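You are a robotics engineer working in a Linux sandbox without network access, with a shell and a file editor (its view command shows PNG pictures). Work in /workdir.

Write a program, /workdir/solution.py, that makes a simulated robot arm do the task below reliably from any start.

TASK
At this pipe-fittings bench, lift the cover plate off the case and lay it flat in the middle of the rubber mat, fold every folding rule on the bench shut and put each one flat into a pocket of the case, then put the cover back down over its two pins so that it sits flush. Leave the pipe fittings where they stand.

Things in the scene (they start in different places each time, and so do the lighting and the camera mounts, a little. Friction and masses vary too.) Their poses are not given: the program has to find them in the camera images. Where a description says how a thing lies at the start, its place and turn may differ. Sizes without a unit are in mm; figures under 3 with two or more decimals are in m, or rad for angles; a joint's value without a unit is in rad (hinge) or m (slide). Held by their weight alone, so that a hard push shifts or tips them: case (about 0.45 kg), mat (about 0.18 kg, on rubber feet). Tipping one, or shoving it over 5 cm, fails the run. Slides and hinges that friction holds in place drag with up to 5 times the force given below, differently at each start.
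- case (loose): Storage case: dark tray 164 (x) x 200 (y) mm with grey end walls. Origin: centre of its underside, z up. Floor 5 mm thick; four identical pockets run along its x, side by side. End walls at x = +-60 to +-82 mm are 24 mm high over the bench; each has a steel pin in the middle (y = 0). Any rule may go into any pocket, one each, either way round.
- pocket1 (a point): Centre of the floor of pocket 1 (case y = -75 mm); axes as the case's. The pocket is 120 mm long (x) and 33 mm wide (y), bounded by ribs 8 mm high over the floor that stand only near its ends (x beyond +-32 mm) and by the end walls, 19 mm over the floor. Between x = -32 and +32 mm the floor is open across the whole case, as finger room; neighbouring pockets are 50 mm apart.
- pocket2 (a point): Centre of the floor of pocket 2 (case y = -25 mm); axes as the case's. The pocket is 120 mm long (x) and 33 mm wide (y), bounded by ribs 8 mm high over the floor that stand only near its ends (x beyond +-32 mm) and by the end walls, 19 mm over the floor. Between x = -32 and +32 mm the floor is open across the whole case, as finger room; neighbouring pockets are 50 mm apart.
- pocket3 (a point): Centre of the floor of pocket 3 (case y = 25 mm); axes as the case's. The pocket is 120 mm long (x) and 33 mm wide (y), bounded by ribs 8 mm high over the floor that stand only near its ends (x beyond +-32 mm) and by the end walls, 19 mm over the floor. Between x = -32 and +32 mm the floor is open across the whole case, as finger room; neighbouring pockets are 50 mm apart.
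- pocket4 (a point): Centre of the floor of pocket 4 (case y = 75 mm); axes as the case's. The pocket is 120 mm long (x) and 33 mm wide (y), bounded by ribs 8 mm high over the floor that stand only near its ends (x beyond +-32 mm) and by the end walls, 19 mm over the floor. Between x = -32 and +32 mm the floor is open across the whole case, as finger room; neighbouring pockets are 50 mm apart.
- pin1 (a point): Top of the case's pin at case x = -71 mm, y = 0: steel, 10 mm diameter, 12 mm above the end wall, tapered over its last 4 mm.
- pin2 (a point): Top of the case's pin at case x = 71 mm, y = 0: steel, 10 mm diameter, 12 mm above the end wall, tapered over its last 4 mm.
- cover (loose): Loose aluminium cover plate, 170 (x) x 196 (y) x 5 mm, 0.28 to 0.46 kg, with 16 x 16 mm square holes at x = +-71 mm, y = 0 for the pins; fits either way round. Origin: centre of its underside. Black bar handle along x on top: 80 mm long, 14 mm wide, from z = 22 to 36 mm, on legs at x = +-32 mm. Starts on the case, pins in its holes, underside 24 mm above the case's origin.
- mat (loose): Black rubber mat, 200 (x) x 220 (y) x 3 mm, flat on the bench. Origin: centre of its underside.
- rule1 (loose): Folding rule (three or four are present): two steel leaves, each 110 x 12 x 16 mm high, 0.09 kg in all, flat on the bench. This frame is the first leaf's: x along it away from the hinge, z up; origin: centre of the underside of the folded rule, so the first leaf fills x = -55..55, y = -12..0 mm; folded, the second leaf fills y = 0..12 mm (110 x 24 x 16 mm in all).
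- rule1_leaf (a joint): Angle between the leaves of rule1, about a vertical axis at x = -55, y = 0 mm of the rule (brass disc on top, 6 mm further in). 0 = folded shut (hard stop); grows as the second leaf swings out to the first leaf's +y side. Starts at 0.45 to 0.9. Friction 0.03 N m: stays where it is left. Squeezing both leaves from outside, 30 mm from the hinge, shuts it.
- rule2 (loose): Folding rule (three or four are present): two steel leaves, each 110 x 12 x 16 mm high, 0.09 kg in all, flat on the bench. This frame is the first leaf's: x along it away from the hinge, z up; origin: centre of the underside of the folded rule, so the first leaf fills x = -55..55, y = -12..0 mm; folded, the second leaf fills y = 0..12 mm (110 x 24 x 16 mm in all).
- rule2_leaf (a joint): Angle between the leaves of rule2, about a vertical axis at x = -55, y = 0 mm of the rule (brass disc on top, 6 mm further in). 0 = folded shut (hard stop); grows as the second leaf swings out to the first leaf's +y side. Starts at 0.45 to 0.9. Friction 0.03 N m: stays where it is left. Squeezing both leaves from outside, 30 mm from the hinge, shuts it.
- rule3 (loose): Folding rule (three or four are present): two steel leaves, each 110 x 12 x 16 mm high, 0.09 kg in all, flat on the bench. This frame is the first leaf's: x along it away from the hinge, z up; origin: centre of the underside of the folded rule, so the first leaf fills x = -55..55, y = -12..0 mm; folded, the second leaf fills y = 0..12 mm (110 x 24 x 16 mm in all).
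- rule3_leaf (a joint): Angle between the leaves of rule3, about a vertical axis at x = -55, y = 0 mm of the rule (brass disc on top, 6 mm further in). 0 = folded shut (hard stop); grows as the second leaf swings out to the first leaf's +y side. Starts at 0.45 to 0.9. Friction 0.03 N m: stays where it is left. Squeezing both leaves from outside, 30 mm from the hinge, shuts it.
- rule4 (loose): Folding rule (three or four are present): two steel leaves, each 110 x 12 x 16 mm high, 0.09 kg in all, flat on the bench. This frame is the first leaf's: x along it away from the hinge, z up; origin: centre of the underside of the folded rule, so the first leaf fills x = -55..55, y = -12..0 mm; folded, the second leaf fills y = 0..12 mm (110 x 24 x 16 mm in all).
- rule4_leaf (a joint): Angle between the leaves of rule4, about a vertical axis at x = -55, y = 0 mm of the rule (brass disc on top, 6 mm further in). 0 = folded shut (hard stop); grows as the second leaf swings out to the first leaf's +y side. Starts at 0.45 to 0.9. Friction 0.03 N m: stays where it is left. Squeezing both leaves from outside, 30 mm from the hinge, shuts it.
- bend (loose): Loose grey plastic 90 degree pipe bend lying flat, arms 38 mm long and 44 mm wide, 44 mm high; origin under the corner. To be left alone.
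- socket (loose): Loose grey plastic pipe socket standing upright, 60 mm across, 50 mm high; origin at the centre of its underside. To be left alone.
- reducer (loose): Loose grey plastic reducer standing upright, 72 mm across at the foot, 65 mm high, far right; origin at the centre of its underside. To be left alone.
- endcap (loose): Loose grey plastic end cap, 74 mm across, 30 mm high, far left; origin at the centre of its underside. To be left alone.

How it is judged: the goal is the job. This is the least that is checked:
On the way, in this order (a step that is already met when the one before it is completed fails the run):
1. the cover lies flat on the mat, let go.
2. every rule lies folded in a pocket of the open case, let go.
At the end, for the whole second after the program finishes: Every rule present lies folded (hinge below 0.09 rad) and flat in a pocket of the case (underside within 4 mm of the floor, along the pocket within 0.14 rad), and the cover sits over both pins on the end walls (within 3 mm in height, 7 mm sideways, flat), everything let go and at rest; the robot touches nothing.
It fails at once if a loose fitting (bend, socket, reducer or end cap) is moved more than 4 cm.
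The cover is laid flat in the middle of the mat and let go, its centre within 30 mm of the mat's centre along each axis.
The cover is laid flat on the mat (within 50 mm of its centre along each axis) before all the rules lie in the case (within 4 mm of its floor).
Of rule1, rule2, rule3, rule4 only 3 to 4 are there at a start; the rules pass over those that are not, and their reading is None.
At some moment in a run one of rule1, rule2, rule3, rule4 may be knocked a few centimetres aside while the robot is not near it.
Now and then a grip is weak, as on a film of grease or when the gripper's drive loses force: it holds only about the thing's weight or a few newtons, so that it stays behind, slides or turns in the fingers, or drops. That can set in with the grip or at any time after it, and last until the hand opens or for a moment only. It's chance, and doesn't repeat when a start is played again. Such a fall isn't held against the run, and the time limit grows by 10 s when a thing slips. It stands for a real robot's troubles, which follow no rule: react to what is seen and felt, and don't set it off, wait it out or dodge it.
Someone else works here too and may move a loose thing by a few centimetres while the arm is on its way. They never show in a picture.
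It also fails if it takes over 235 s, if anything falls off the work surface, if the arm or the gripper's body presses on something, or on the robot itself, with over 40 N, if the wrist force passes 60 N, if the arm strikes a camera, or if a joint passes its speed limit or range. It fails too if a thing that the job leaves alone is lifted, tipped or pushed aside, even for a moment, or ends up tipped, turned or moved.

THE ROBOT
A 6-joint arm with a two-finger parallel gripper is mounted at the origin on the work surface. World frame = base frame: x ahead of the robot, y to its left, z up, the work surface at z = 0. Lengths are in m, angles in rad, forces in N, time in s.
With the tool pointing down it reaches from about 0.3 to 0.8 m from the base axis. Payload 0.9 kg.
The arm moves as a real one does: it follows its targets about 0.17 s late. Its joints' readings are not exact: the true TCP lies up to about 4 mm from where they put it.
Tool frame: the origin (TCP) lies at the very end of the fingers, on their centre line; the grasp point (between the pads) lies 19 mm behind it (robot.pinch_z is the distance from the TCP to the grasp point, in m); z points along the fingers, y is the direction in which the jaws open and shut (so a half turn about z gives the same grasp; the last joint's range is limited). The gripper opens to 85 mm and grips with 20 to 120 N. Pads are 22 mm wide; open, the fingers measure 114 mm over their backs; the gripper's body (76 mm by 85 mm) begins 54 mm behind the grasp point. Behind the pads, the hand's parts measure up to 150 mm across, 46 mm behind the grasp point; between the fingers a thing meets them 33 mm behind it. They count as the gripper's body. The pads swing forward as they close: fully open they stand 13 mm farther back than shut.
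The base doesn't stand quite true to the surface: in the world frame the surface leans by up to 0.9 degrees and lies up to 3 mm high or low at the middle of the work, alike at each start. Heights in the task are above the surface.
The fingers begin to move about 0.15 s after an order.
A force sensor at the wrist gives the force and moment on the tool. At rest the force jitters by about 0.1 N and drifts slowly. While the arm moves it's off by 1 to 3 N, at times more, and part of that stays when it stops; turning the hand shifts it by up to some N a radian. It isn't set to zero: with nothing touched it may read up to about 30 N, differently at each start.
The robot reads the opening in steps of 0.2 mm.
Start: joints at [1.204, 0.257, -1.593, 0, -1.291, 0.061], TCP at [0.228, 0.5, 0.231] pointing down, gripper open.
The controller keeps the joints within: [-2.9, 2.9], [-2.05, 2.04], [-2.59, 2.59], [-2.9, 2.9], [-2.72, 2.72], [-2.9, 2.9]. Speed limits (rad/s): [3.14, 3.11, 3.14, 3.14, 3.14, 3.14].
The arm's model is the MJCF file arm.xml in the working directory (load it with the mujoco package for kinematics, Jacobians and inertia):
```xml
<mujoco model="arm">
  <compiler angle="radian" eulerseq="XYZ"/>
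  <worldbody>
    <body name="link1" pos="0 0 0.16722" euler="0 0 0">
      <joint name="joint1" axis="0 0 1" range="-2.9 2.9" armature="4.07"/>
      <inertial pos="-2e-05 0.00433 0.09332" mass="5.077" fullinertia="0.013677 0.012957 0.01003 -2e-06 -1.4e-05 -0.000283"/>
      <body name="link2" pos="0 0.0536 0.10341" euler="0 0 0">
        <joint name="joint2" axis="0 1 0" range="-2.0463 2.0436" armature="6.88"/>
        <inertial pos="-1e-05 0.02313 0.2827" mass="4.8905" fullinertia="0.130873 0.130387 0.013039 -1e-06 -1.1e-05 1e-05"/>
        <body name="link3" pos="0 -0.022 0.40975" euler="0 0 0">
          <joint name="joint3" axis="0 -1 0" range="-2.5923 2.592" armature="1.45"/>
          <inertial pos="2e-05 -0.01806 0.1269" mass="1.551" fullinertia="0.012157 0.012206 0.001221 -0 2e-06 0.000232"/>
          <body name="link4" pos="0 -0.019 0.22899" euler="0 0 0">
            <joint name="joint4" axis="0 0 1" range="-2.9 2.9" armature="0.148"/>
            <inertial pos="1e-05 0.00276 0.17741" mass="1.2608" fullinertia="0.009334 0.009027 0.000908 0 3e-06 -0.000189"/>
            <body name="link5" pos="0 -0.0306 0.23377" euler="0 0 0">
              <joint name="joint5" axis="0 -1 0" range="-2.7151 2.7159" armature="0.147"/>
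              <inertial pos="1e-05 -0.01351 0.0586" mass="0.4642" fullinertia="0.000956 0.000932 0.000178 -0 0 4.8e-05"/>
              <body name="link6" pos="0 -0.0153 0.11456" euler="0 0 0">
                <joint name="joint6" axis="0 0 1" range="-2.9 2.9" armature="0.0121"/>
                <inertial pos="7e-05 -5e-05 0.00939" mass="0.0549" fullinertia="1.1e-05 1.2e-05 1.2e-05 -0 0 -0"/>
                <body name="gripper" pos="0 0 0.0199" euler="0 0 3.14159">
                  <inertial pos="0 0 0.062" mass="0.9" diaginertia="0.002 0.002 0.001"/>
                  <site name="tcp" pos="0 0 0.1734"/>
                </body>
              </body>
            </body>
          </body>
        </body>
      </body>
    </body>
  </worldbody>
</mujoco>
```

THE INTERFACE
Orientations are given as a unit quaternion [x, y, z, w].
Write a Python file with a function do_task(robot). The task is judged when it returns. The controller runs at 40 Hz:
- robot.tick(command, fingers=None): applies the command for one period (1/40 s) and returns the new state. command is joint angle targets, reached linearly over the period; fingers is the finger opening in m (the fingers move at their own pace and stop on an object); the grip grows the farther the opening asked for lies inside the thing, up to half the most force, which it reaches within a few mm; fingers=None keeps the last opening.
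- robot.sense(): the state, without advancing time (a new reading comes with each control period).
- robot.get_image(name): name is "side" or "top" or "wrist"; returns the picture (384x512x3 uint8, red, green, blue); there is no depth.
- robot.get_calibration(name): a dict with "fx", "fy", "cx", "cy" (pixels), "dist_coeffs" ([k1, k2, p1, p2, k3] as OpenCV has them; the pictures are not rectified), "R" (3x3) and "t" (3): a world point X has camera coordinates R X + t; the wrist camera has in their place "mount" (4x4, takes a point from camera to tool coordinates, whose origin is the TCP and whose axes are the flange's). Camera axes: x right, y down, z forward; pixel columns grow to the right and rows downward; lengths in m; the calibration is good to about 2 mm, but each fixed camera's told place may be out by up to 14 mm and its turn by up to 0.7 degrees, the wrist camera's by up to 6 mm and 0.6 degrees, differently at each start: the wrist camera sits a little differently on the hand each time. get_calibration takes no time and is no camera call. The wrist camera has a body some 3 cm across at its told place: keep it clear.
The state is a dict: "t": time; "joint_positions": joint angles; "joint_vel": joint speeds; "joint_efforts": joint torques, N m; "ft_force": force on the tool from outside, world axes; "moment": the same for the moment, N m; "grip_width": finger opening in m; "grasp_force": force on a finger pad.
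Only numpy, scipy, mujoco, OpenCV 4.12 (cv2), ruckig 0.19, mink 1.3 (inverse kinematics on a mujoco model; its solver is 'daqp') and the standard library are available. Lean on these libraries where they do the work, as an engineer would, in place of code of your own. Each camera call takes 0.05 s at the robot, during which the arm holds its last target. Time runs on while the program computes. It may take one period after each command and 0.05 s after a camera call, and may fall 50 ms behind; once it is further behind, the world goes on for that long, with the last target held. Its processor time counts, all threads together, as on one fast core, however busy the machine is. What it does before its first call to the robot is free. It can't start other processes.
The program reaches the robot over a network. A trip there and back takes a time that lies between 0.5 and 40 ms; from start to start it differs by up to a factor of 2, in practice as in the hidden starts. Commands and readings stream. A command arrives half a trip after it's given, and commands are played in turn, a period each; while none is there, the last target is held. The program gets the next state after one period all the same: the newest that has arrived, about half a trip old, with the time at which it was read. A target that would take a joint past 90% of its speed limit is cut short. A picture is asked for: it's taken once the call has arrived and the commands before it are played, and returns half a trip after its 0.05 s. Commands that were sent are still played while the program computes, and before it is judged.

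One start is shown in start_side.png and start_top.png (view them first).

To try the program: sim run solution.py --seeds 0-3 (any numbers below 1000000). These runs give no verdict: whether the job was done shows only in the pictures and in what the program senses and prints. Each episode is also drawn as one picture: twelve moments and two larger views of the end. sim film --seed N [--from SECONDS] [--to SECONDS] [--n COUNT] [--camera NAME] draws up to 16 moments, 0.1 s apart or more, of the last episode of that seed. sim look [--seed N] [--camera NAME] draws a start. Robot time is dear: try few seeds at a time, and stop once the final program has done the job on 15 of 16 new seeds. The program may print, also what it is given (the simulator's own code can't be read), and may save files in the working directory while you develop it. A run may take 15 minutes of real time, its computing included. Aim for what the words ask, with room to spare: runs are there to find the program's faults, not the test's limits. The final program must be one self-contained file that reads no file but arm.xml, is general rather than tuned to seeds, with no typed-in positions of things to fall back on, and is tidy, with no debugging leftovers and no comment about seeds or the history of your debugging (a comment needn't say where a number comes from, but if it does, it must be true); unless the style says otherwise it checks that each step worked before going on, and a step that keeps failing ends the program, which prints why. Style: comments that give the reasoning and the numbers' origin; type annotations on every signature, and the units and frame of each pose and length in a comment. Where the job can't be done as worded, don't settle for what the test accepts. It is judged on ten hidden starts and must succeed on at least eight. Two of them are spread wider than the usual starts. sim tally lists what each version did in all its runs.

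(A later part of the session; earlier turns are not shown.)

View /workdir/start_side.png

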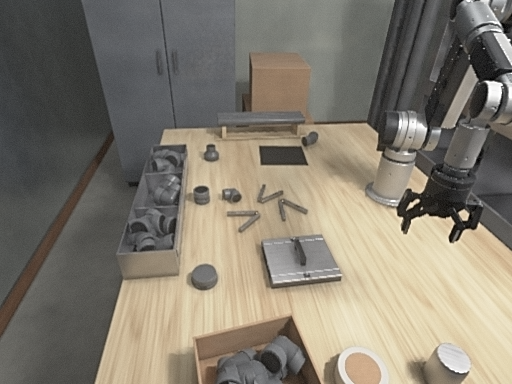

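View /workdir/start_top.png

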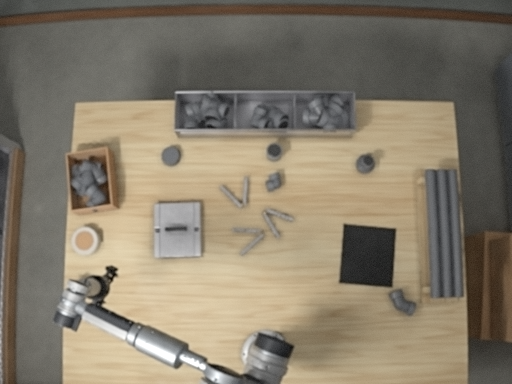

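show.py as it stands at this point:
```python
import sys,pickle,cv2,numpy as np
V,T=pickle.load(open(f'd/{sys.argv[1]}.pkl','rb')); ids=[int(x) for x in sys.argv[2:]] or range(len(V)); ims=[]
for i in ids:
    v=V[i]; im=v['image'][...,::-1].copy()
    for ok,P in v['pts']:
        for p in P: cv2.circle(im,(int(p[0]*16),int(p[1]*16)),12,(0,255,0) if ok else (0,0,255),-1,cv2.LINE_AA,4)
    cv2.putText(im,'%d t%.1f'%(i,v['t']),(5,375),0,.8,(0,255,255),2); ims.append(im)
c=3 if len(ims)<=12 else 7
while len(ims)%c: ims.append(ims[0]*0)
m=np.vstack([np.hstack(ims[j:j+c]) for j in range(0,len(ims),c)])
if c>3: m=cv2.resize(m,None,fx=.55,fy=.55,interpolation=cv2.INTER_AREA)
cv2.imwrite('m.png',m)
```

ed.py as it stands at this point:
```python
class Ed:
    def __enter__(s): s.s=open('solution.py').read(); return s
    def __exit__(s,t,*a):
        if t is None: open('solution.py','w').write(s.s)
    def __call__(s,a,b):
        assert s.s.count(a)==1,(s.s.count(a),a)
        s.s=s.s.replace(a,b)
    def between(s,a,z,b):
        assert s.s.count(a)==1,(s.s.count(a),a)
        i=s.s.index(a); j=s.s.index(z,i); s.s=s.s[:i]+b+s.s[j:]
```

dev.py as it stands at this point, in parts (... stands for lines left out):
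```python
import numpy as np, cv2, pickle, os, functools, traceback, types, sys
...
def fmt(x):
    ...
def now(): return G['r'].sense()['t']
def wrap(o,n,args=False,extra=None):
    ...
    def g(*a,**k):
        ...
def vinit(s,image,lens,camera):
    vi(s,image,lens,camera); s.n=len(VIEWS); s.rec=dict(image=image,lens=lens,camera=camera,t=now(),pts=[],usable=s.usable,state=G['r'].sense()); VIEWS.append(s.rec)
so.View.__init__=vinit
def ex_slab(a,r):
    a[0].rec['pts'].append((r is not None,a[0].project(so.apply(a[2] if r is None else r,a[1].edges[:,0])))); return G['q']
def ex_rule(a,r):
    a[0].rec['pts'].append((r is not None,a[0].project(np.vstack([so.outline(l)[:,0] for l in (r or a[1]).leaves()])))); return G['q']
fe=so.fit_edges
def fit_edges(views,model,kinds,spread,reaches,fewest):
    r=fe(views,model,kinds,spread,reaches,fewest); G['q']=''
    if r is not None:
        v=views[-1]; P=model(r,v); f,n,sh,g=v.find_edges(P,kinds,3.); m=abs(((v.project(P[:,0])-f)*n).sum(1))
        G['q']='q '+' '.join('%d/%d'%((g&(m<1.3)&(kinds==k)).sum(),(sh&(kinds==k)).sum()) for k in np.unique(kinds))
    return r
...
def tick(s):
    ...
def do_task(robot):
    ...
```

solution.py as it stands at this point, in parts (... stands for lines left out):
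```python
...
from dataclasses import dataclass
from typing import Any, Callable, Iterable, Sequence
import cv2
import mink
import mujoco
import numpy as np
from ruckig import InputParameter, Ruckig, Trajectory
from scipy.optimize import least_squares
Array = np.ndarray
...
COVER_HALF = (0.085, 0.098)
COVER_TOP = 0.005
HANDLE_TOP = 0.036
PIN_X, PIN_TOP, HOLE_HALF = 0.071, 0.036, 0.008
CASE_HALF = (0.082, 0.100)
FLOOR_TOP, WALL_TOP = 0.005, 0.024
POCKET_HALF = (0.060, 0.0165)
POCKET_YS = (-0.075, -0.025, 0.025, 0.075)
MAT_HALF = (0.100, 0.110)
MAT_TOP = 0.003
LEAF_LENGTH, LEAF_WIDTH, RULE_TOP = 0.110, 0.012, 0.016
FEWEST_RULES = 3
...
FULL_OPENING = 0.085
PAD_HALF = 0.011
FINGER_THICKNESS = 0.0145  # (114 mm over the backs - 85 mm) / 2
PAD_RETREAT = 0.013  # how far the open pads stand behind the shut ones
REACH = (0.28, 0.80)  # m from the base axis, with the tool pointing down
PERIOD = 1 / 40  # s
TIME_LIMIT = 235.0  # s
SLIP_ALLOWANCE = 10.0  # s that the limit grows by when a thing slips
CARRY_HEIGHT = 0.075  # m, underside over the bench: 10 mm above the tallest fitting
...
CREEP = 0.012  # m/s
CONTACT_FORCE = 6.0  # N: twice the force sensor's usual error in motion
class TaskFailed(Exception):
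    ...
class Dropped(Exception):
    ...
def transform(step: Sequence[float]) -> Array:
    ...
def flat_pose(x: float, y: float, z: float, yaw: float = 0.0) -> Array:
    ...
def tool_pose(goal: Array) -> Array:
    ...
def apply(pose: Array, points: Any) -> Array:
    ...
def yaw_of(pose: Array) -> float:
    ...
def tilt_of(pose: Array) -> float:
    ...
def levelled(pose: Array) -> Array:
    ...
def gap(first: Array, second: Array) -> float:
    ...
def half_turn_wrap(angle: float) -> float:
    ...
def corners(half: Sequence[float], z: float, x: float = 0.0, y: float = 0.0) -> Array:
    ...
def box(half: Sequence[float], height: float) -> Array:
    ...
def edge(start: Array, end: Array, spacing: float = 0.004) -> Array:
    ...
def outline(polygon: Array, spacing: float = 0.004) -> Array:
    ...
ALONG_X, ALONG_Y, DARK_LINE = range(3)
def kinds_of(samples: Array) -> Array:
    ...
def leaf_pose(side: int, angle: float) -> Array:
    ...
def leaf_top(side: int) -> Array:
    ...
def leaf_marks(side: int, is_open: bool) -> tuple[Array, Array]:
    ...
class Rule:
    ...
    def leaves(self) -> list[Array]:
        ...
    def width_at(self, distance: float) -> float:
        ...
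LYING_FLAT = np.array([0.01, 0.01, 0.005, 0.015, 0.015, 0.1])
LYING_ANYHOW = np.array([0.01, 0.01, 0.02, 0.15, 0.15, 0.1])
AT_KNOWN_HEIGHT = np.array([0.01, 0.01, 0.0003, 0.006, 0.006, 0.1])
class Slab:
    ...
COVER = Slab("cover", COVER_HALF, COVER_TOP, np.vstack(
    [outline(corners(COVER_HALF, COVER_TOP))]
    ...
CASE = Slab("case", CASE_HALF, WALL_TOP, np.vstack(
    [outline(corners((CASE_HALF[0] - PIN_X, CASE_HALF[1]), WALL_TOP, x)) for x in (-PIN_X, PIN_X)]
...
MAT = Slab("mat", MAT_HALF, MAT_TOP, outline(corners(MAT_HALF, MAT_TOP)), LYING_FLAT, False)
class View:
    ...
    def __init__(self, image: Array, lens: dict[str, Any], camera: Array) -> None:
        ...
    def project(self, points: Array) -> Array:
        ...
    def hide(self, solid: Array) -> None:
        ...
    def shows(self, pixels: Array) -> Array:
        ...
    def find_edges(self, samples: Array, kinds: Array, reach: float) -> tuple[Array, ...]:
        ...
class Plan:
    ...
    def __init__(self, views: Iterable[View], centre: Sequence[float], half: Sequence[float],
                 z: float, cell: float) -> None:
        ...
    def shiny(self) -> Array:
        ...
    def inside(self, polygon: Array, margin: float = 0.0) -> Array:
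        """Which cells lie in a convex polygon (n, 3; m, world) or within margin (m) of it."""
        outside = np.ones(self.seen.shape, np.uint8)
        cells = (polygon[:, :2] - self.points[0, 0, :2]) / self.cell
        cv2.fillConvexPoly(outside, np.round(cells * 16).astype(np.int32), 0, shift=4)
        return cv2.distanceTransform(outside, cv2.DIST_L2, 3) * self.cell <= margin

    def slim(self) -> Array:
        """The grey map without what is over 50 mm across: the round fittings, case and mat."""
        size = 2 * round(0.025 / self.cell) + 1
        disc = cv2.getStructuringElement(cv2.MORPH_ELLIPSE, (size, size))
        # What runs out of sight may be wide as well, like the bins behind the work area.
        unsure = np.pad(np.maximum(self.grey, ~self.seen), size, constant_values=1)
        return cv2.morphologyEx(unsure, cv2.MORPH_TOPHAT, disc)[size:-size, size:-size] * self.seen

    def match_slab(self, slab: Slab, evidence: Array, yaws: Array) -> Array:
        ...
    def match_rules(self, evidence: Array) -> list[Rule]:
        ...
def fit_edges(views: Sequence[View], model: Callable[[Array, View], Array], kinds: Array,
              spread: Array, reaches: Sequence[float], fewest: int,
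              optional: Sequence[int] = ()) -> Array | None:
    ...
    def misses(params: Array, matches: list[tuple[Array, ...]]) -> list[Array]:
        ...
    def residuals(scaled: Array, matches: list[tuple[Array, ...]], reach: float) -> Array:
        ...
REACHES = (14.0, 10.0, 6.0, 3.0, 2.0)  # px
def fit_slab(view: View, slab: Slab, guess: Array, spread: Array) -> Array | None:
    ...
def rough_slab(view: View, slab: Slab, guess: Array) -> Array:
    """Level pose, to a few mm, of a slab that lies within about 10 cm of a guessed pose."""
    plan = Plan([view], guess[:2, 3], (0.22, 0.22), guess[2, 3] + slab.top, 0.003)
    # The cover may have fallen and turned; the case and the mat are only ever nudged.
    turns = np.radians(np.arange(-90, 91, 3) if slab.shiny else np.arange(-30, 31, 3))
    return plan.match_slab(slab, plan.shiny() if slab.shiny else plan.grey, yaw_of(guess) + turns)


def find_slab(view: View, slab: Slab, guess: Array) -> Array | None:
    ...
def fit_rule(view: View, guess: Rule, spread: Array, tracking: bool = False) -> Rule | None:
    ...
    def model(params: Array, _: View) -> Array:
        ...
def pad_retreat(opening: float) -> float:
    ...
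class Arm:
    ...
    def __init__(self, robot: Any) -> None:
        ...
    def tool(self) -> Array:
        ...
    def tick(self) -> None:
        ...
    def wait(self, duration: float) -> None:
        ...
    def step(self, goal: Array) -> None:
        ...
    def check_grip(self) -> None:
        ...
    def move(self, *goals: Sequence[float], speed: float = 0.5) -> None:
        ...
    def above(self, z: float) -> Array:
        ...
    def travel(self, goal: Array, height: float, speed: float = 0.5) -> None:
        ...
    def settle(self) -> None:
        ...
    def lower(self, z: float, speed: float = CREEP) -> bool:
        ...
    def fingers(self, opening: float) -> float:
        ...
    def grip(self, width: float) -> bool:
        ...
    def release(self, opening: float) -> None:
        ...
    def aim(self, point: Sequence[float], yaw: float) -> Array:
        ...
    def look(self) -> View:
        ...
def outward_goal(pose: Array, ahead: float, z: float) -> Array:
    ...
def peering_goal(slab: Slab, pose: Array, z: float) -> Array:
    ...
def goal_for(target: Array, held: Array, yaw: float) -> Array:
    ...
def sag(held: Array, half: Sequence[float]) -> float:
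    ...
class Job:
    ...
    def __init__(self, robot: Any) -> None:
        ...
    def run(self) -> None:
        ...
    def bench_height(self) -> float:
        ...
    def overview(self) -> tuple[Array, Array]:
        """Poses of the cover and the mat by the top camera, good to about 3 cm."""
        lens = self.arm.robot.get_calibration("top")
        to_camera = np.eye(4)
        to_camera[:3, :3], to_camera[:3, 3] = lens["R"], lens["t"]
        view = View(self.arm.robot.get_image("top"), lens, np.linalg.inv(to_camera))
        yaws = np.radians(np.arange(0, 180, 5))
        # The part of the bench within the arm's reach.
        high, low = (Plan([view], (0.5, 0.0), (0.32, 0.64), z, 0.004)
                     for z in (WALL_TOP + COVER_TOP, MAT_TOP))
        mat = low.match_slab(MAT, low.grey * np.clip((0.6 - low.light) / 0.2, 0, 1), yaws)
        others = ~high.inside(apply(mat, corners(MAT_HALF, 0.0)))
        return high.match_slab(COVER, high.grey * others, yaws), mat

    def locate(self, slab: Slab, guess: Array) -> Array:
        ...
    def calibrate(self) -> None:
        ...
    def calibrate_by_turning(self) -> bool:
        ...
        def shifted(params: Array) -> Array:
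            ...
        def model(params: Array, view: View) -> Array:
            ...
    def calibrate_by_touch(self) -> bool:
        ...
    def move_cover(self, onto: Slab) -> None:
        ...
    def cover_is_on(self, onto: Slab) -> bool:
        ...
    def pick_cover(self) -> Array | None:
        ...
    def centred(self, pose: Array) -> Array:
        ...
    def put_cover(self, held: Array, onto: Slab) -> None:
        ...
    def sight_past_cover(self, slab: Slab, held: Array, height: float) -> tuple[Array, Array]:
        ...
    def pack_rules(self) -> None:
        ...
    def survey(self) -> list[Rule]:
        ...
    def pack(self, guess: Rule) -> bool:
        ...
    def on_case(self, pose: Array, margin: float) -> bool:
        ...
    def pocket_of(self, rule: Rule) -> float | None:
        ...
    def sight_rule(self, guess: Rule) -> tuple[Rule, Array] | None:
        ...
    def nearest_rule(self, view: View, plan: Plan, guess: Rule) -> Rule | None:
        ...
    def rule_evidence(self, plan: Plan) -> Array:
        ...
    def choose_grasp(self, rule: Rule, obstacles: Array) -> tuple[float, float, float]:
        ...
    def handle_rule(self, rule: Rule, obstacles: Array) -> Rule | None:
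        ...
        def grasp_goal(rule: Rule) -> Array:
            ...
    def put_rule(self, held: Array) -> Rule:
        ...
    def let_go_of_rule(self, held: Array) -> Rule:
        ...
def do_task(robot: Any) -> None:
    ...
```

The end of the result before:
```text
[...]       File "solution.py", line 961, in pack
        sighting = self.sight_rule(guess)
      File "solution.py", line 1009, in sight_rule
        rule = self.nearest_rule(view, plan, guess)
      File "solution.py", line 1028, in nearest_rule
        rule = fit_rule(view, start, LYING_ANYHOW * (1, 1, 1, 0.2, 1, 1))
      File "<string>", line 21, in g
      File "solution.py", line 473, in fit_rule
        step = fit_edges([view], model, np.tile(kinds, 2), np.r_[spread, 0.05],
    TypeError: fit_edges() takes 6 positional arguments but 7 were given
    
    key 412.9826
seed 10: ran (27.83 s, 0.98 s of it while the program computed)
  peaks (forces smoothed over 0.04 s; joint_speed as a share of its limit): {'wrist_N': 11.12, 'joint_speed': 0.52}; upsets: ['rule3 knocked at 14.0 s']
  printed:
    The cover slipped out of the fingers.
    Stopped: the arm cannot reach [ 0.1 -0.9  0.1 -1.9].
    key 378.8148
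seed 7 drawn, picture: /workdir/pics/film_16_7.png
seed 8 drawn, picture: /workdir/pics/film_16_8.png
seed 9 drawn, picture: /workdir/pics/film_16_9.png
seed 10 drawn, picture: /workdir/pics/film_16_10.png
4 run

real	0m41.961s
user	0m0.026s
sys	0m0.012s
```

```bash
cd /workdir; wc -l solution.py; sed -i 's/def fit_edges(views,model,kinds,spread,reaches,fewest):/def fit_edges(views,model,kinds,*a):/; s/r=fe(views,model,kinds,spread,reaches,fewest)/r=fe(views,model,kinds,*a)/' dev.py; cut -c1-200 d/378.8148.log; python show.py 378.8148; python -c "
import pickle,numpy as np
np.set_printoptions(precision=3,suppress=True,linewidth=200)
V,T=pickle.load(open('d/378.8148.pkl','rb')); print(T[(T[:,0]>11.5)&(T[:,0]<17)][::3])"
```

View /workdir/m.png

```text
1165 solution.py
0.3 overview  -> ([492.0 -400.0 24.0 y80.0 t0.000,0.000], [180.0 -640.0 0.0 y50.0 t0.000,0.000]) 
3.4 fit_slab (v1, cover, [494.0 -410.0 24.0 y83.0 t0.000,0.000], ~) -> [494.4 -410.2 24.8 y82.3 t-0.009,-0.002] q 116/116 130/130
5.1 fit_slab (v2, cover, [499.4 -405.2 24.8 y82.3 t0.000,0.000], ~) -> [499.2 -405.4 24.9 y82.3 t-0.004,-0.008] q 116/116 130/130
7.1 fit_slab (v3, cover, [504.2 -409.4 24.9 y82.3 t0.000,0.000], ~) -> [505.0 -408.2 25.0 y82.4 t-0.013,-0.016] q 110/110 124/125
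7.2 calibrate_by_turning  -> True [500.2 -410.9 25.0 y82.5 t-0.013,-0.009] dmount [3.5 2.1 0. ]
9.8 lower (, 0.0510, 0.0080) -> True goal [ 500.  -410.4   64.1] err [0.1 0.  0. ]
10.1 calibrate_by_touch  -> True [500.2 -410.9 28.1 y82.5 t-0.013,-0.009] dmount [ 3.5  2.1 -3.2]
10.7 fit_slab (v4, cover, [500.2 -410.9 28.1 y82.5 t-0.013,-0.009], ~) -> [500.7 -410.7 28.5 y82.6 t-0.007,-0.009] q 98/98 78/81
12.0 lower (, 0.0405, 0.0400) -> False goal [ 500.4 -410.4   40.5] err [-0.2 -0.1  0.4]
12.5 fingers (, 0.0000) -> 0.0129 gf 62
12.5 centred  -> [-0.1 -0.0 12.4 y180.0 t0.007,0.000] 
12.5 pick_cover  -> [-0.1 -0.0 12.4 y180.0 t0.007,0.000] 
14.9 fingers (, 0.0850) -> 0.0850 gf 0
16.3 fit_slab (v5, cover, [505.0 -408.3 14.1 y-97.4 t-0.000,0.000], ~) -> [499.7 -410.2 28.3 y-97.1 t0.009,0.008] q 109/109 123/123
16.3 cover_is_on  -> False 
17.7 fit_slab (v6, cover, [499.7 -410.2 28.3 y-97.1 t0.009,0.008], ~) -> [500.2 -410.0 28.3 y-97.1 t0.008,0.008] q 98/98 79/81
19.1 lower (, 0.0403, 0.0400) -> False goal [ 500.  -409.8   40.3] err [-0.1  0.1  0.3]
19.5 fingers (, 0.0000) -> 0.0129 gf 62
19.5 centred  -> [0.1 0.0 12.4 y-0.0 t-0.007,0.000] 
19.5 pick_cover  -> [0.1 0.0 12.4 y-0.0 t-0.007,0.000] 
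22.7 fit_slab (v7, cover, [189.1 -650.6 80.1 y-129.9 t0.007,0.000], ~) -> [189.5 -650.8 80.6 y-129.8 t0.002,0.005] q 54/58 52/62
22.7 fit_slab (v7, mat, [277.2 -699.9 4.1 y77.0 t0.000,0.000], ~) -> None 
24.2 fit_slab (v8, cover, [277.4 -700.0 80.4 y-103.0 t0.002,0.005], ~) -> [277.3 -700.2 80.1 y-102.8 t0.012,0.008] q 44/58 60/61
24.2 fit_slab (v8, mat, [258.2 -787.9 4.1 y47.0 t0.000,0.000], ~) -> None 
25.7 fit_slab (v9, cover, [258.6 -788.2 80.0 y-132.7 t0.012,0.008], ~) -> [258.6 -788.0 80.2 y-132.8 t0.003,0.005] q 55/58 54/62
25.8 fit_slab (v9, mat, [101.2 -869.9 4.1 y77.0 t0.000,0.000], ~) -> None 
26.5 sight_past_cover !! TaskFailed('the arm cannot reach [ 0.1 -0.9  0.1 -1.9]')
[[11.517  0.5   -0.41   0.051 -1.699  4.942 19.256 11.344  0.045  0.     0.045]
 [11.592  0.5   -0.41   0.048 -1.699  5.293 19.134 11.667  0.045  0.     0.045]
 [11.667  0.5   -0.41   0.045 -1.699  4.671 19.776 11.321  0.045  0.     0.045]
 [11.742  0.5   -0.41   0.042 -1.699  5.04  19.457 11.376  0.045  0.     0.045]
 [11.817  0.5   -0.41   0.041 -1.699  5.045 19.684 11.19   0.045  0.     0.045]
 [11.892  0.5   -0.41   0.041 -1.699  4.659 19.542 11.256  0.045  0.     0.045]
 [11.967  0.5   -0.41   0.041 -1.699  5.156 19.529 11.163  0.045  0.     0.045]
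 [12.042  0.5   -0.41   0.041 -1.699  5.157 19.662 11.209  0.045  0.     0.045]
 [12.117  0.5   -0.41   0.041 -1.699  5.191 19.669 11.613  0.045  0.     0.   ]
 [12.192  0.5   -0.41   0.041 -1.699  5.072 19.504 11.527  0.045  0.     0.   ]
 [12.267  0.5   -0.41   0.041 -1.699  5.175 19.524 11.4    0.038  0.     0.   ]
 [12.342  0.5   -0.41   0.041 -1.699  5.058 19.428 11.284  0.027  0.     0.   ]
 [12.417  0.5   -0.41   0.041 -1.699  5.141 19.481 11.512  0.015  0.     0.   ]
 [12.492  0.5   -0.41   0.041 -1.699  5.171 19.997 19.798  0.013 62.387  0.   ]
 [12.567  0.5   -0.41   0.041 -1.699  5.078 20.21  20.127  0.013 62.401  0.   ]
 [12.642  0.5   -0.41   0.041 -1.699  5.813 19.847 17.808  0.013 62.28   0.   ]
 [12.717  0.5   -0.41   0.041 -1.699  5.656 19.72  11.968  0.014 29.634  0.   ]
 [12.792  0.5   -0.41   0.043 -1.699  5.505 19.338 10.184  0.014 22.079  0.   ]
 [12.867  0.5   -0.41   0.045 -1.699  5.58  19.249 10.232  0.014 21.515  0.   ]
 [12.942  0.5   -0.41   0.047 -1.699  5.95  19.003  9.944  0.014 21.456  0.   ]
 [13.017  0.5   -0.41   0.05  -1.699  5.442 19.359  9.037  0.014 21.365  0.   ]
 [13.092  0.5   -0.41   0.052 -1.699  5.266 19.632  9.252  0.014 20.604  0.   ]
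 [13.167  0.5   -0.41   0.053 -1.699  5.457 19.645  9.507  0.014 19.023  0.   ]
 [13.242  0.5   -0.41   0.054 -1.699  4.524 19.639 10.053  0.014 17.299  0.   ]
 [13.317  0.5   -0.41   0.054 -1.699  4.503 19.394  9.944  0.014 15.744  0.   ]
 [13.392  0.5   -0.41   0.055 -1.699  4.63  19.596  9.603  0.013 20.426  0.   ]
 [13.467  0.5   -0.41   0.055 -1.699  4.804 19.434  9.539  0.013 20.92   0.   ]
 [13.542  0.5   -0.41   0.059 -1.699  4.754 19.556  9.565  0.013 20.92   0.   ]
 [13.617  0.5   -0.41   0.067 -1.699  4.73  19.574  9.221  0.013 20.922  0.   ]
 [13.692  0.5   -0.41   0.077 -1.699  5.061 19.669  9.001  0.013 20.92   0.   ]
 [13.767  0.5   -0.411  0.086 -1.7    4.88  19.472 10.013  0.011  0.     0.   ]
 [13.842  0.498 -0.413  0.091 -1.705  5.472 18.772 10.744  0.001  0.     0.   ]
 [13.917  0.494 -0.416  0.092 -1.712  5.234 19.39  12.159  0.     0.     0.   ]
 [13.992  0.49  -0.419  0.092 -1.719  4.918 19.835 11.89   0.     0.     0.   ]
 [14.067  0.488 -0.42   0.092 -1.722  4.768 19.18  11.526  0.     0.     0.   ]
 [14.142  0.488 -0.42   0.092 -1.722  5.066 19.163 11.531  0.     0.     0.085]
 [14.217  0.488 -0.42   0.092 -1.722  4.819 19.077 11.214  0.     0.     0.085]
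 [14.292  0.488 -0.42   0.092 -1.722  4.463 19.747 11.363  0.007  0.     0.085]
 [14.367  0.488 -0.42   0.092 -1.722  4.393 19.857 11.289  0.018  0.     0.085]
 [14.442  0.488 -0.42   0.092 -1.722  4.69  19.706 11.298  0.03   0.     0.085]
 [14.517  0.488 -0.42   0.092 -1.722  4.782 19.496 11.358  0.041  0.     0.085]
 [14.592  0.488 -0.42   0.092 -1.722  4.879 19.564 11.172  0.052  0.     0.085]
 [14.667  0.488 -0.42   0.092 -1.722  4.767 19.554 11.244  0.063  0.     0.085]
 [14.742  0.488 -0.42   0.092 -1.722  4.751 19.717 11.197  0.073  0.     0.085]
 [14.817  0.488 -0.42   0.092 -1.722  4.806 19.845 11.074  0.083  0.     0.085]
 [14.892  0.488 -0.42   0.092 -1.722  4.848 19.609 11.191  0.085  0.     0.085]
 [14.967  0.488 -0.42   0.092 -1.722  4.796 19.73  11.156  0.085  0.     0.085]
 [15.042  0.488 -0.42   0.095 -1.722  4.81  19.611 11.017  0.085  0.     0.085]
 [15.117  0.488 -0.42   0.102 -1.722  5.381 19.478 10.79   0.085  0.     0.085]
 [15.192  0.488 -0.42   0.111 -1.722  4.899 19.733 10.774  0.085  0.     0.085]
 [15.267  0.489 -0.42   0.12  -1.721  4.404 20.013 10.06   0.085  0.     0.085]
 [15.342  0.49  -0.421  0.13  -1.717  4.626 19.343 10.909  0.085  0.     0.085]
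 [15.417  0.493 -0.422  0.141 -1.711  5.323 19.92  11.614  0.085  0.     0.085]
 [15.492  0.496 -0.424  0.153 -1.705  4.851 19.844 11.18   0.085  0.     0.085]
 [15.567  0.497 -0.425  0.161 -1.701  5.375 19.377 11.087  0.085  0.     0.085]
 [15.642  0.498 -0.425  0.164 -1.7    4.692 19.411 11.957  0.085  0.     0.085]
 [15.717  0.498 -0.425  0.164 -1.7    4.898 19.144 11.938  0.085  0.     0.085]
 [15.792  0.498 -0.425  0.164 -1.7    5.402 19.092 11.504  0.085  0.     0.085]
 [15.867  0.498 -0.425  0.164 -1.7    5.291 19.123 11.34   0.085  0.     0.085]
 [15.942  0.498 -0.425  0.164 -1.7    4.862 18.988 11.329  0.085  0.     0.085]
 [16.017  0.498 -0.425  0.164 -1.7    4.872 18.983 11.422  0.085  0.     0.085]
 [16.092  0.498 -0.425  0.164 -1.7    4.873 19.17  11.268  0.085  0.     0.085]
 [16.35   0.498 -0.425  0.164 -1.7    4.904 19.047 11.121  0.085  0.     0.045]
 [16.425  0.498 -0.425  0.163 -1.7    4.868 19.191 11.244  0.085  0.     0.045]
 [16.5    0.498 -0.424  0.159 -1.699  5.09  19.07  11.024  0.084  0.     0.045]
 [16.575  0.498 -0.423  0.149 -1.699  4.469 19.45  11.085  0.075  0.     0.045]
 [16.65   0.499 -0.42   0.134 -1.698  5.224 18.906 12.342  0.065  0.     0.045]
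 [16.725  0.499 -0.417  0.117 -1.697  4.965 19.487 12.987  0.054  0.     0.045]
 [16.8    0.499 -0.414  0.1   -1.697  5.488 20.342 12.241  0.045  0.     0.045]
 [16.875  0.499 -0.412  0.087 -1.696  5.077 19.708 11.542  0.045  0.     0.045]
 [16.95   0.499 -0.411  0.078 -1.695  4.871 18.949 10.599  0.045  0.     0.045]]
```

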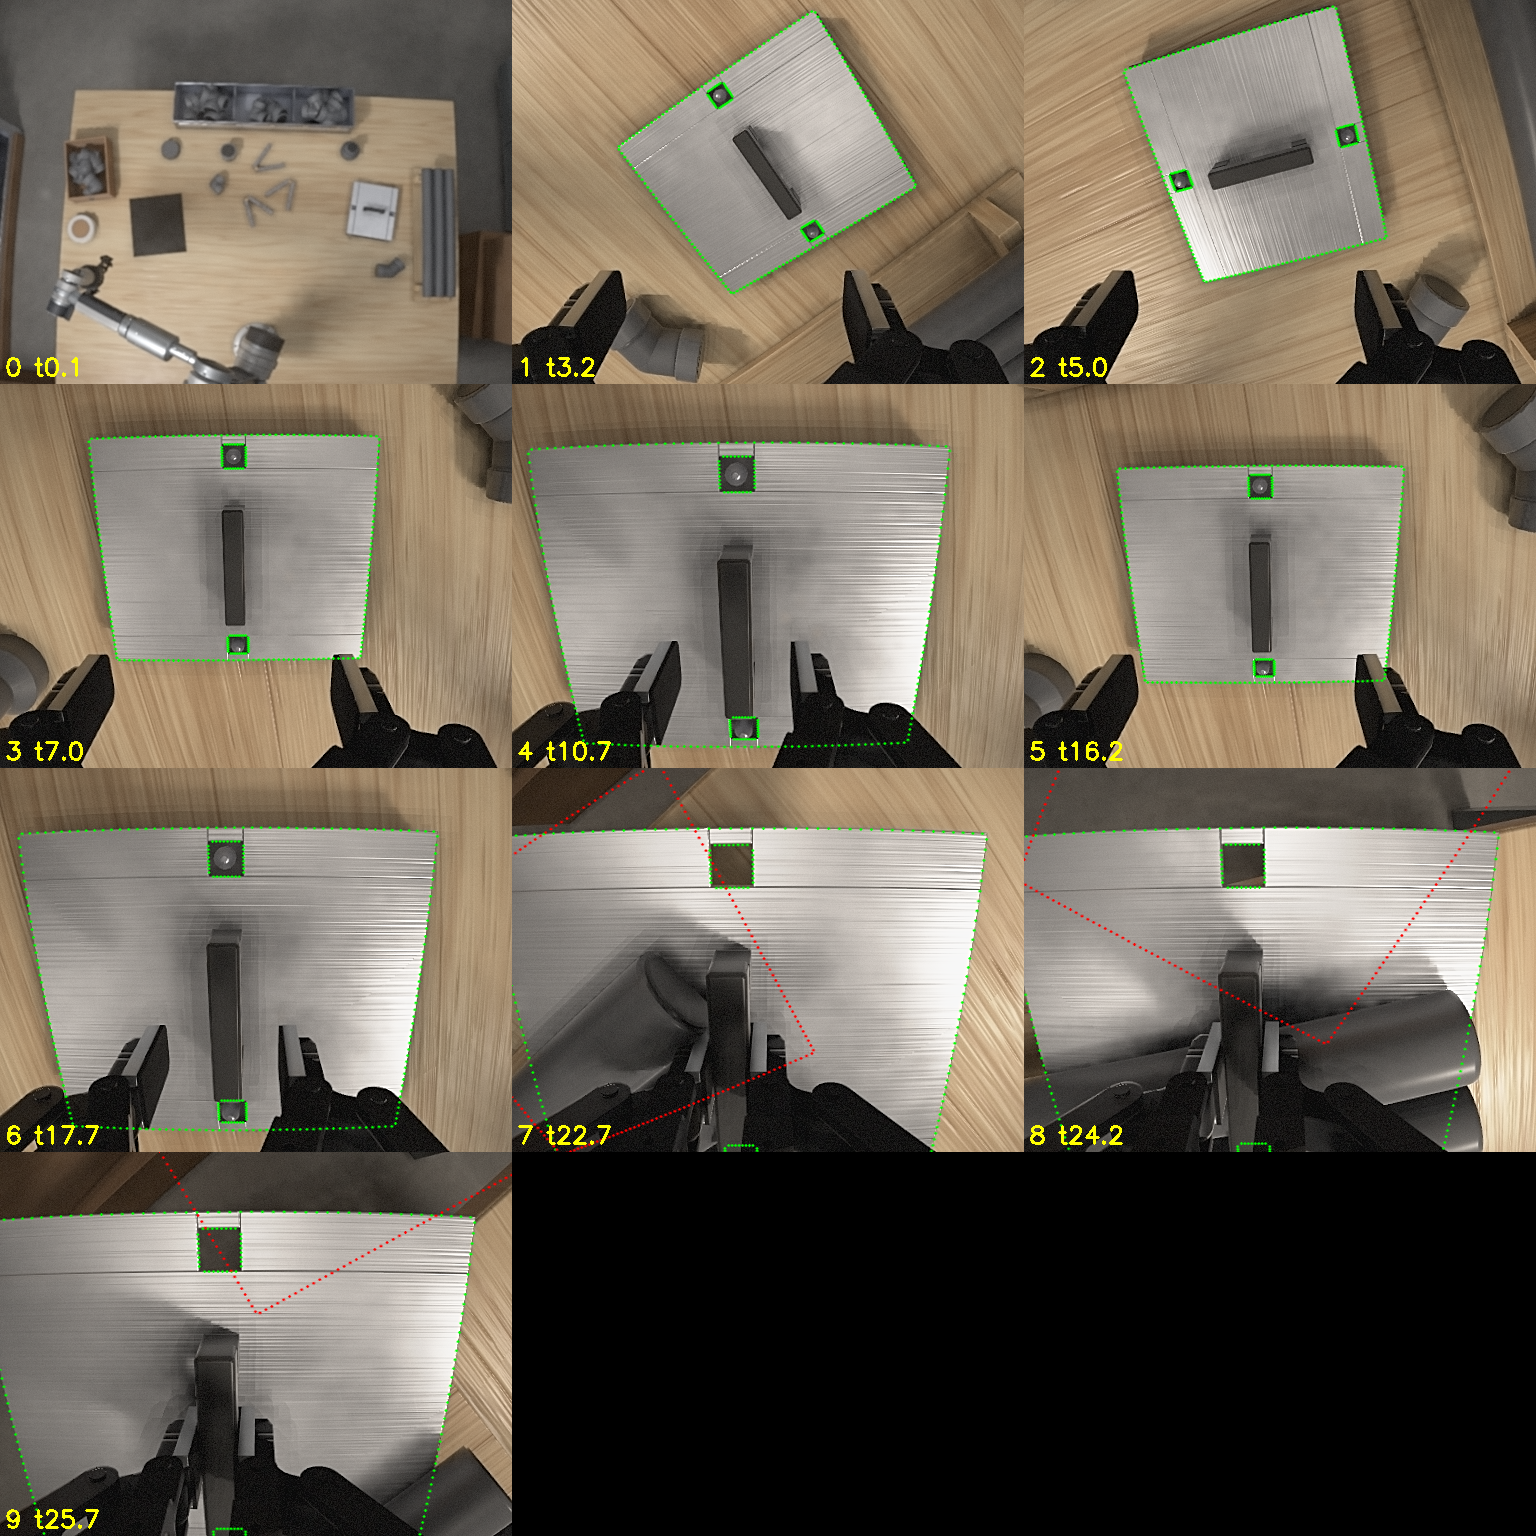

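```bash
cd /workdir; mkdir -p tops; for s in $(seq 100 147); do p=$(sim look --seed $s --camera top | sed 's/picture: //'); mv $p tops/$s.png; done
python - <<'EOF'
from ed import Ed
with Ed() as rep:
    rep('''    def slim(self)''','''    def dull(self) -> Array:
        """1 where it is neutral or too dark for wood: lamp glare can tint the black mat."""
        return np.maximum(self.grey, np.clip((0.45 - self.light) / 0.1, 0, 1))

    def slim(self)''')
    rep("plan.shiny() if slab.shiny else plan.grey, yaw_of","plan.shiny() if slab.shiny else plan.dull(), yaw_of")
    rep("low.grey * np.clip((0.6 - low.light) / 0.2, 0, 1), yaws)","np.clip((0.65 - low.light) / 0.2, 0, 1), yaws)")
    rep("others = ~high.inside(apply(mat, corners(MAT_HALF, 0.0)))","others = ~high.inside(apply(mat, corners(MAT_HALF, 0.0)), 0.01)")
EOF
cat > t3.py <<'EOF'
import glob,pickle
from solution import *
o=pickle.load(open('d/p2.pkl','rb'))
class R:
    def sense(s): return o['shots'][0][3]
    def get_calibration(s,n): return o['cal'][n]
    def get_image(s,n): return s.im
r=R(); ims=[]; c=o['cal']['top']; T=np.eye(4); T[:3,:3]=c['R']; T[:3,3]=c['t']
src=[cv2.imread(f)[...,::-1] for f in sorted(glob.glob('tops/*.png'))]; src[0]=pickle.load(open('d/378.8148.pkl','rb'))[0][0]['image']
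for r.im in src:
    j=Job(r); v=View(r.im,c,np.linalg.inv(T)); im=r.im[...,::-1].copy()
    for p,s,col in((j.cover,COVER,(0,0,255)),(j.mat,MAT,(0,255,0))): cv2.polylines(im,[v.project(apply(p,corners(s.half,s.top))).round().astype(np.int32)],True,col,1)
    pl=Plan([v],(.5,0),(.32,.64),0,.004); m=pl.inside(apply(j.mat,corners((.08,.08),0))); k=pl.inside(apply(j.cover,corners((.07,.08),0)))
    print('mat light %.2f grey %.2f cover light %.2f grey %.2f'%(np.median(pl.light[m]),pl.grey[m].mean(),np.median(pl.light[k]),pl.grey[k].mean()),j.cover[:2,3].round(2),j.mat[:2,3].round(2))
    ims.append(im[90:290,90:440])
cv2.imwrite('m.png',np.vstack([np.hstack(ims[j:j+6]) for j in range(0,48,6)]))
EOF
python t3.py
```

View /workdir/m.png

```text
mat light 0.39 grey 0.45 cover light 1.13 grey 1.00 [ 0.51 -0.4 ] [0.47 0.38]
mat light 0.41 grey 1.00 cover light 0.90 grey 1.00 [0.49 0.35] [ 0.41 -0.36]
mat light 0.36 grey 0.75 cover light 1.51 grey 1.00 [ 0.51 -0.32] [0.49 0.26]
mat light 0.34 grey 1.00 cover light 1.03 grey 1.00 [0.46 0.26] [ 0.48 -0.39]
mat light 0.28 grey 1.00 cover light 1.35 grey 1.00 [ 0.44 -0.38] [0.44 0.36]
mat light 0.30 grey 1.00 cover light 0.92 grey 1.00 [ 0.5  -0.42] [0.38 0.39]
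mat light 0.28 grey 1.00 cover light 1.56 grey 1.00 [0.4  0.32] [ 0.39 -0.27]
mat light 0.34 grey 1.00 cover light 1.18 grey 1.00 [ 0.6  -0.26] [0.42 0.45]
mat light 0.31 grey 1.00 cover light 1.15 grey 1.00 [ 0.5  -0.36] [0.4  0.28]
mat light 0.36 grey 1.00 cover light 0.93 grey 1.00 [0.55 0.36] [ 0.52 -0.31]
mat light 0.39 grey 1.00 cover light 0.93 grey 1.00 [0.39 0.28] [ 0.39 -0.46]
mat light 0.29 grey 1.00 cover light 1.08 grey 1.00 [ 0.35 -0.32] [0.56 0.36]
mat light 0.34 grey 1.00 cover light 0.96 grey 1.00 [ 0.43 -0.27] [0.44 0.37]
mat light 0.31 grey 0.62 cover light 1.16 grey 1.00 [ 0.49 -0.47] [0.46 0.34]
mat light 0.30 grey 1.00 cover light 1.20 grey 1.00 [0.45 0.39] [ 0.46 -0.43]
mat light 0.36 grey 1.00 cover light 1.12 grey 1.00 [0.55 0.38] [ 0.56 -0.4 ]
mat light 0.46 grey 0.92 cover light 1.07 grey 1.00 [ 0.59 -0.24] [0.48 0.35]
mat light 0.34 grey 1.00 cover light 1.02 grey 1.00 [ 0.39 -0.37] [0.58 0.25]
mat light 0.28 grey 1.00 cover light 1.03 grey 1.00 [0.52 0.36] [ 0.46 -0.34]
mat light 0.29 grey 1.00 cover light 1.21 grey 1.00 [ 0.5  -0.39] [0.51 0.31]
mat light 0.30 grey 1.00 cover light 1.23 grey 1.00 [ 0.44 -0.3 ] [0.41 0.41]
mat light 0.38 grey 0.67 cover light 0.99 grey 1.00 [ 0.51 -0.26] [0.38 0.38]
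mat light 0.43 grey 0.78 cover light 1.12 grey 1.00 [ 0.5  -0.33] [0.54 0.32]
mat light 0.36 grey 1.00 cover light 1.20 grey 1.00 [0.47 0.38] [ 0.45 -0.28]
mat light 0.44 grey 1.00 cover light 0.93 grey 1.00 [0.44 0.3 ] [ 0.43 -0.43]
mat light 0.44 grey 0.97 cover light 0.91 grey 1.00 [ 0.54 -0.4 ] [0.38 0.41]
mat light 0.30 grey 1.00 cover light 0.94 grey 1.00 [ 0.5 -0.4] [0.37 0.26]
mat light 0.35 grey 0.95 cover light 0.94 grey 1.00 [ 0.39 -0.36] [0.37 0.3 ]
mat light 0.34 grey 1.00 cover light 1.01 grey 1.00 [0.43 0.29] [ 0.55 -0.4 ]
mat light 0.34 grey 1.00 cover light 0.91 grey 1.00 [0.48 0.24] [ 0.4  -0.35]
mat light 0.28 grey 1.00 cover light 1.23 grey 1.00 [0.37 0.3 ] [ 0.42 -0.32]
mat light 0.31 grey 1.00 cover light 1.12 grey 1.00 [ 0.47 -0.3 ] [0.39 0.25]
mat light 0.25 grey 1.00 cover light 1.49 grey 1.00 [0.48 0.26] [ 0.38 -0.44]
mat light 0.51 grey 0.90 cover light 0.88 grey 1.00 [ 0.41 -0.34] [0.37 0.36]
mat light 0.36 grey 1.00 cover light 1.18 grey 1.00 [0.49 0.4 ] [ 0.42 -0.4 ]
mat light 0.51 grey 0.99 cover light 1.04 grey 1.00 [ 0.52 -0.4 ] [0.49 0.32]
mat light 0.32 grey 1.00 cover light 1.30 grey 1.00 [ 0.39 -0.32] [0.6  0.33]
mat light 0.33 grey 1.00 cover light 0.97 grey 1.00 [ 0.48 -0.44] [0.4 0.4]
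mat light 0.52 grey 0.92 cover light 1.02 grey 1.00 [ 0.52 -0.39] [0.49 0.4 ]
mat light 0.40 grey 0.88 cover light 1.04 grey 1.00 [ 0.48 -0.38] [0.53 0.34]
mat light 0.35 grey 1.00 cover light 1.13 grey 1.00 [ 0.46 -0.24] [0.5  0.34]
mat light 0.31 grey 1.00 cover light 1.30 grey 1.00 [0.42 0.35] [ 0.36 -0.39]
mat light 0.41 grey 1.00 cover light 1.37 grey 1.00 [0.44 0.36] [ 0.39 -0.27]
mat light 0.31 grey 0.91 cover light 1.50 grey 1.00 [ 0.5  -0.38] [0.38 0.42]
mat light 0.39 grey 0.52 cover light 0.96 grey 1.00 [0.44 0.42] [ 0.54 -0.41]
mat light 0.32 grey 1.00 cover light 1.25 grey 1.00 [ 0.54 -0.27] [0.48 0.34]
mat light 0.40 grey 0.81 cover light 1.04 grey 1.00 [ 0.5 -0.3] [0.52 0.38]
mat light 0.39 grey 1.00 cover light 1.05 grey 1.00 [0.41 0.32] [ 0.41 -0.39]
```

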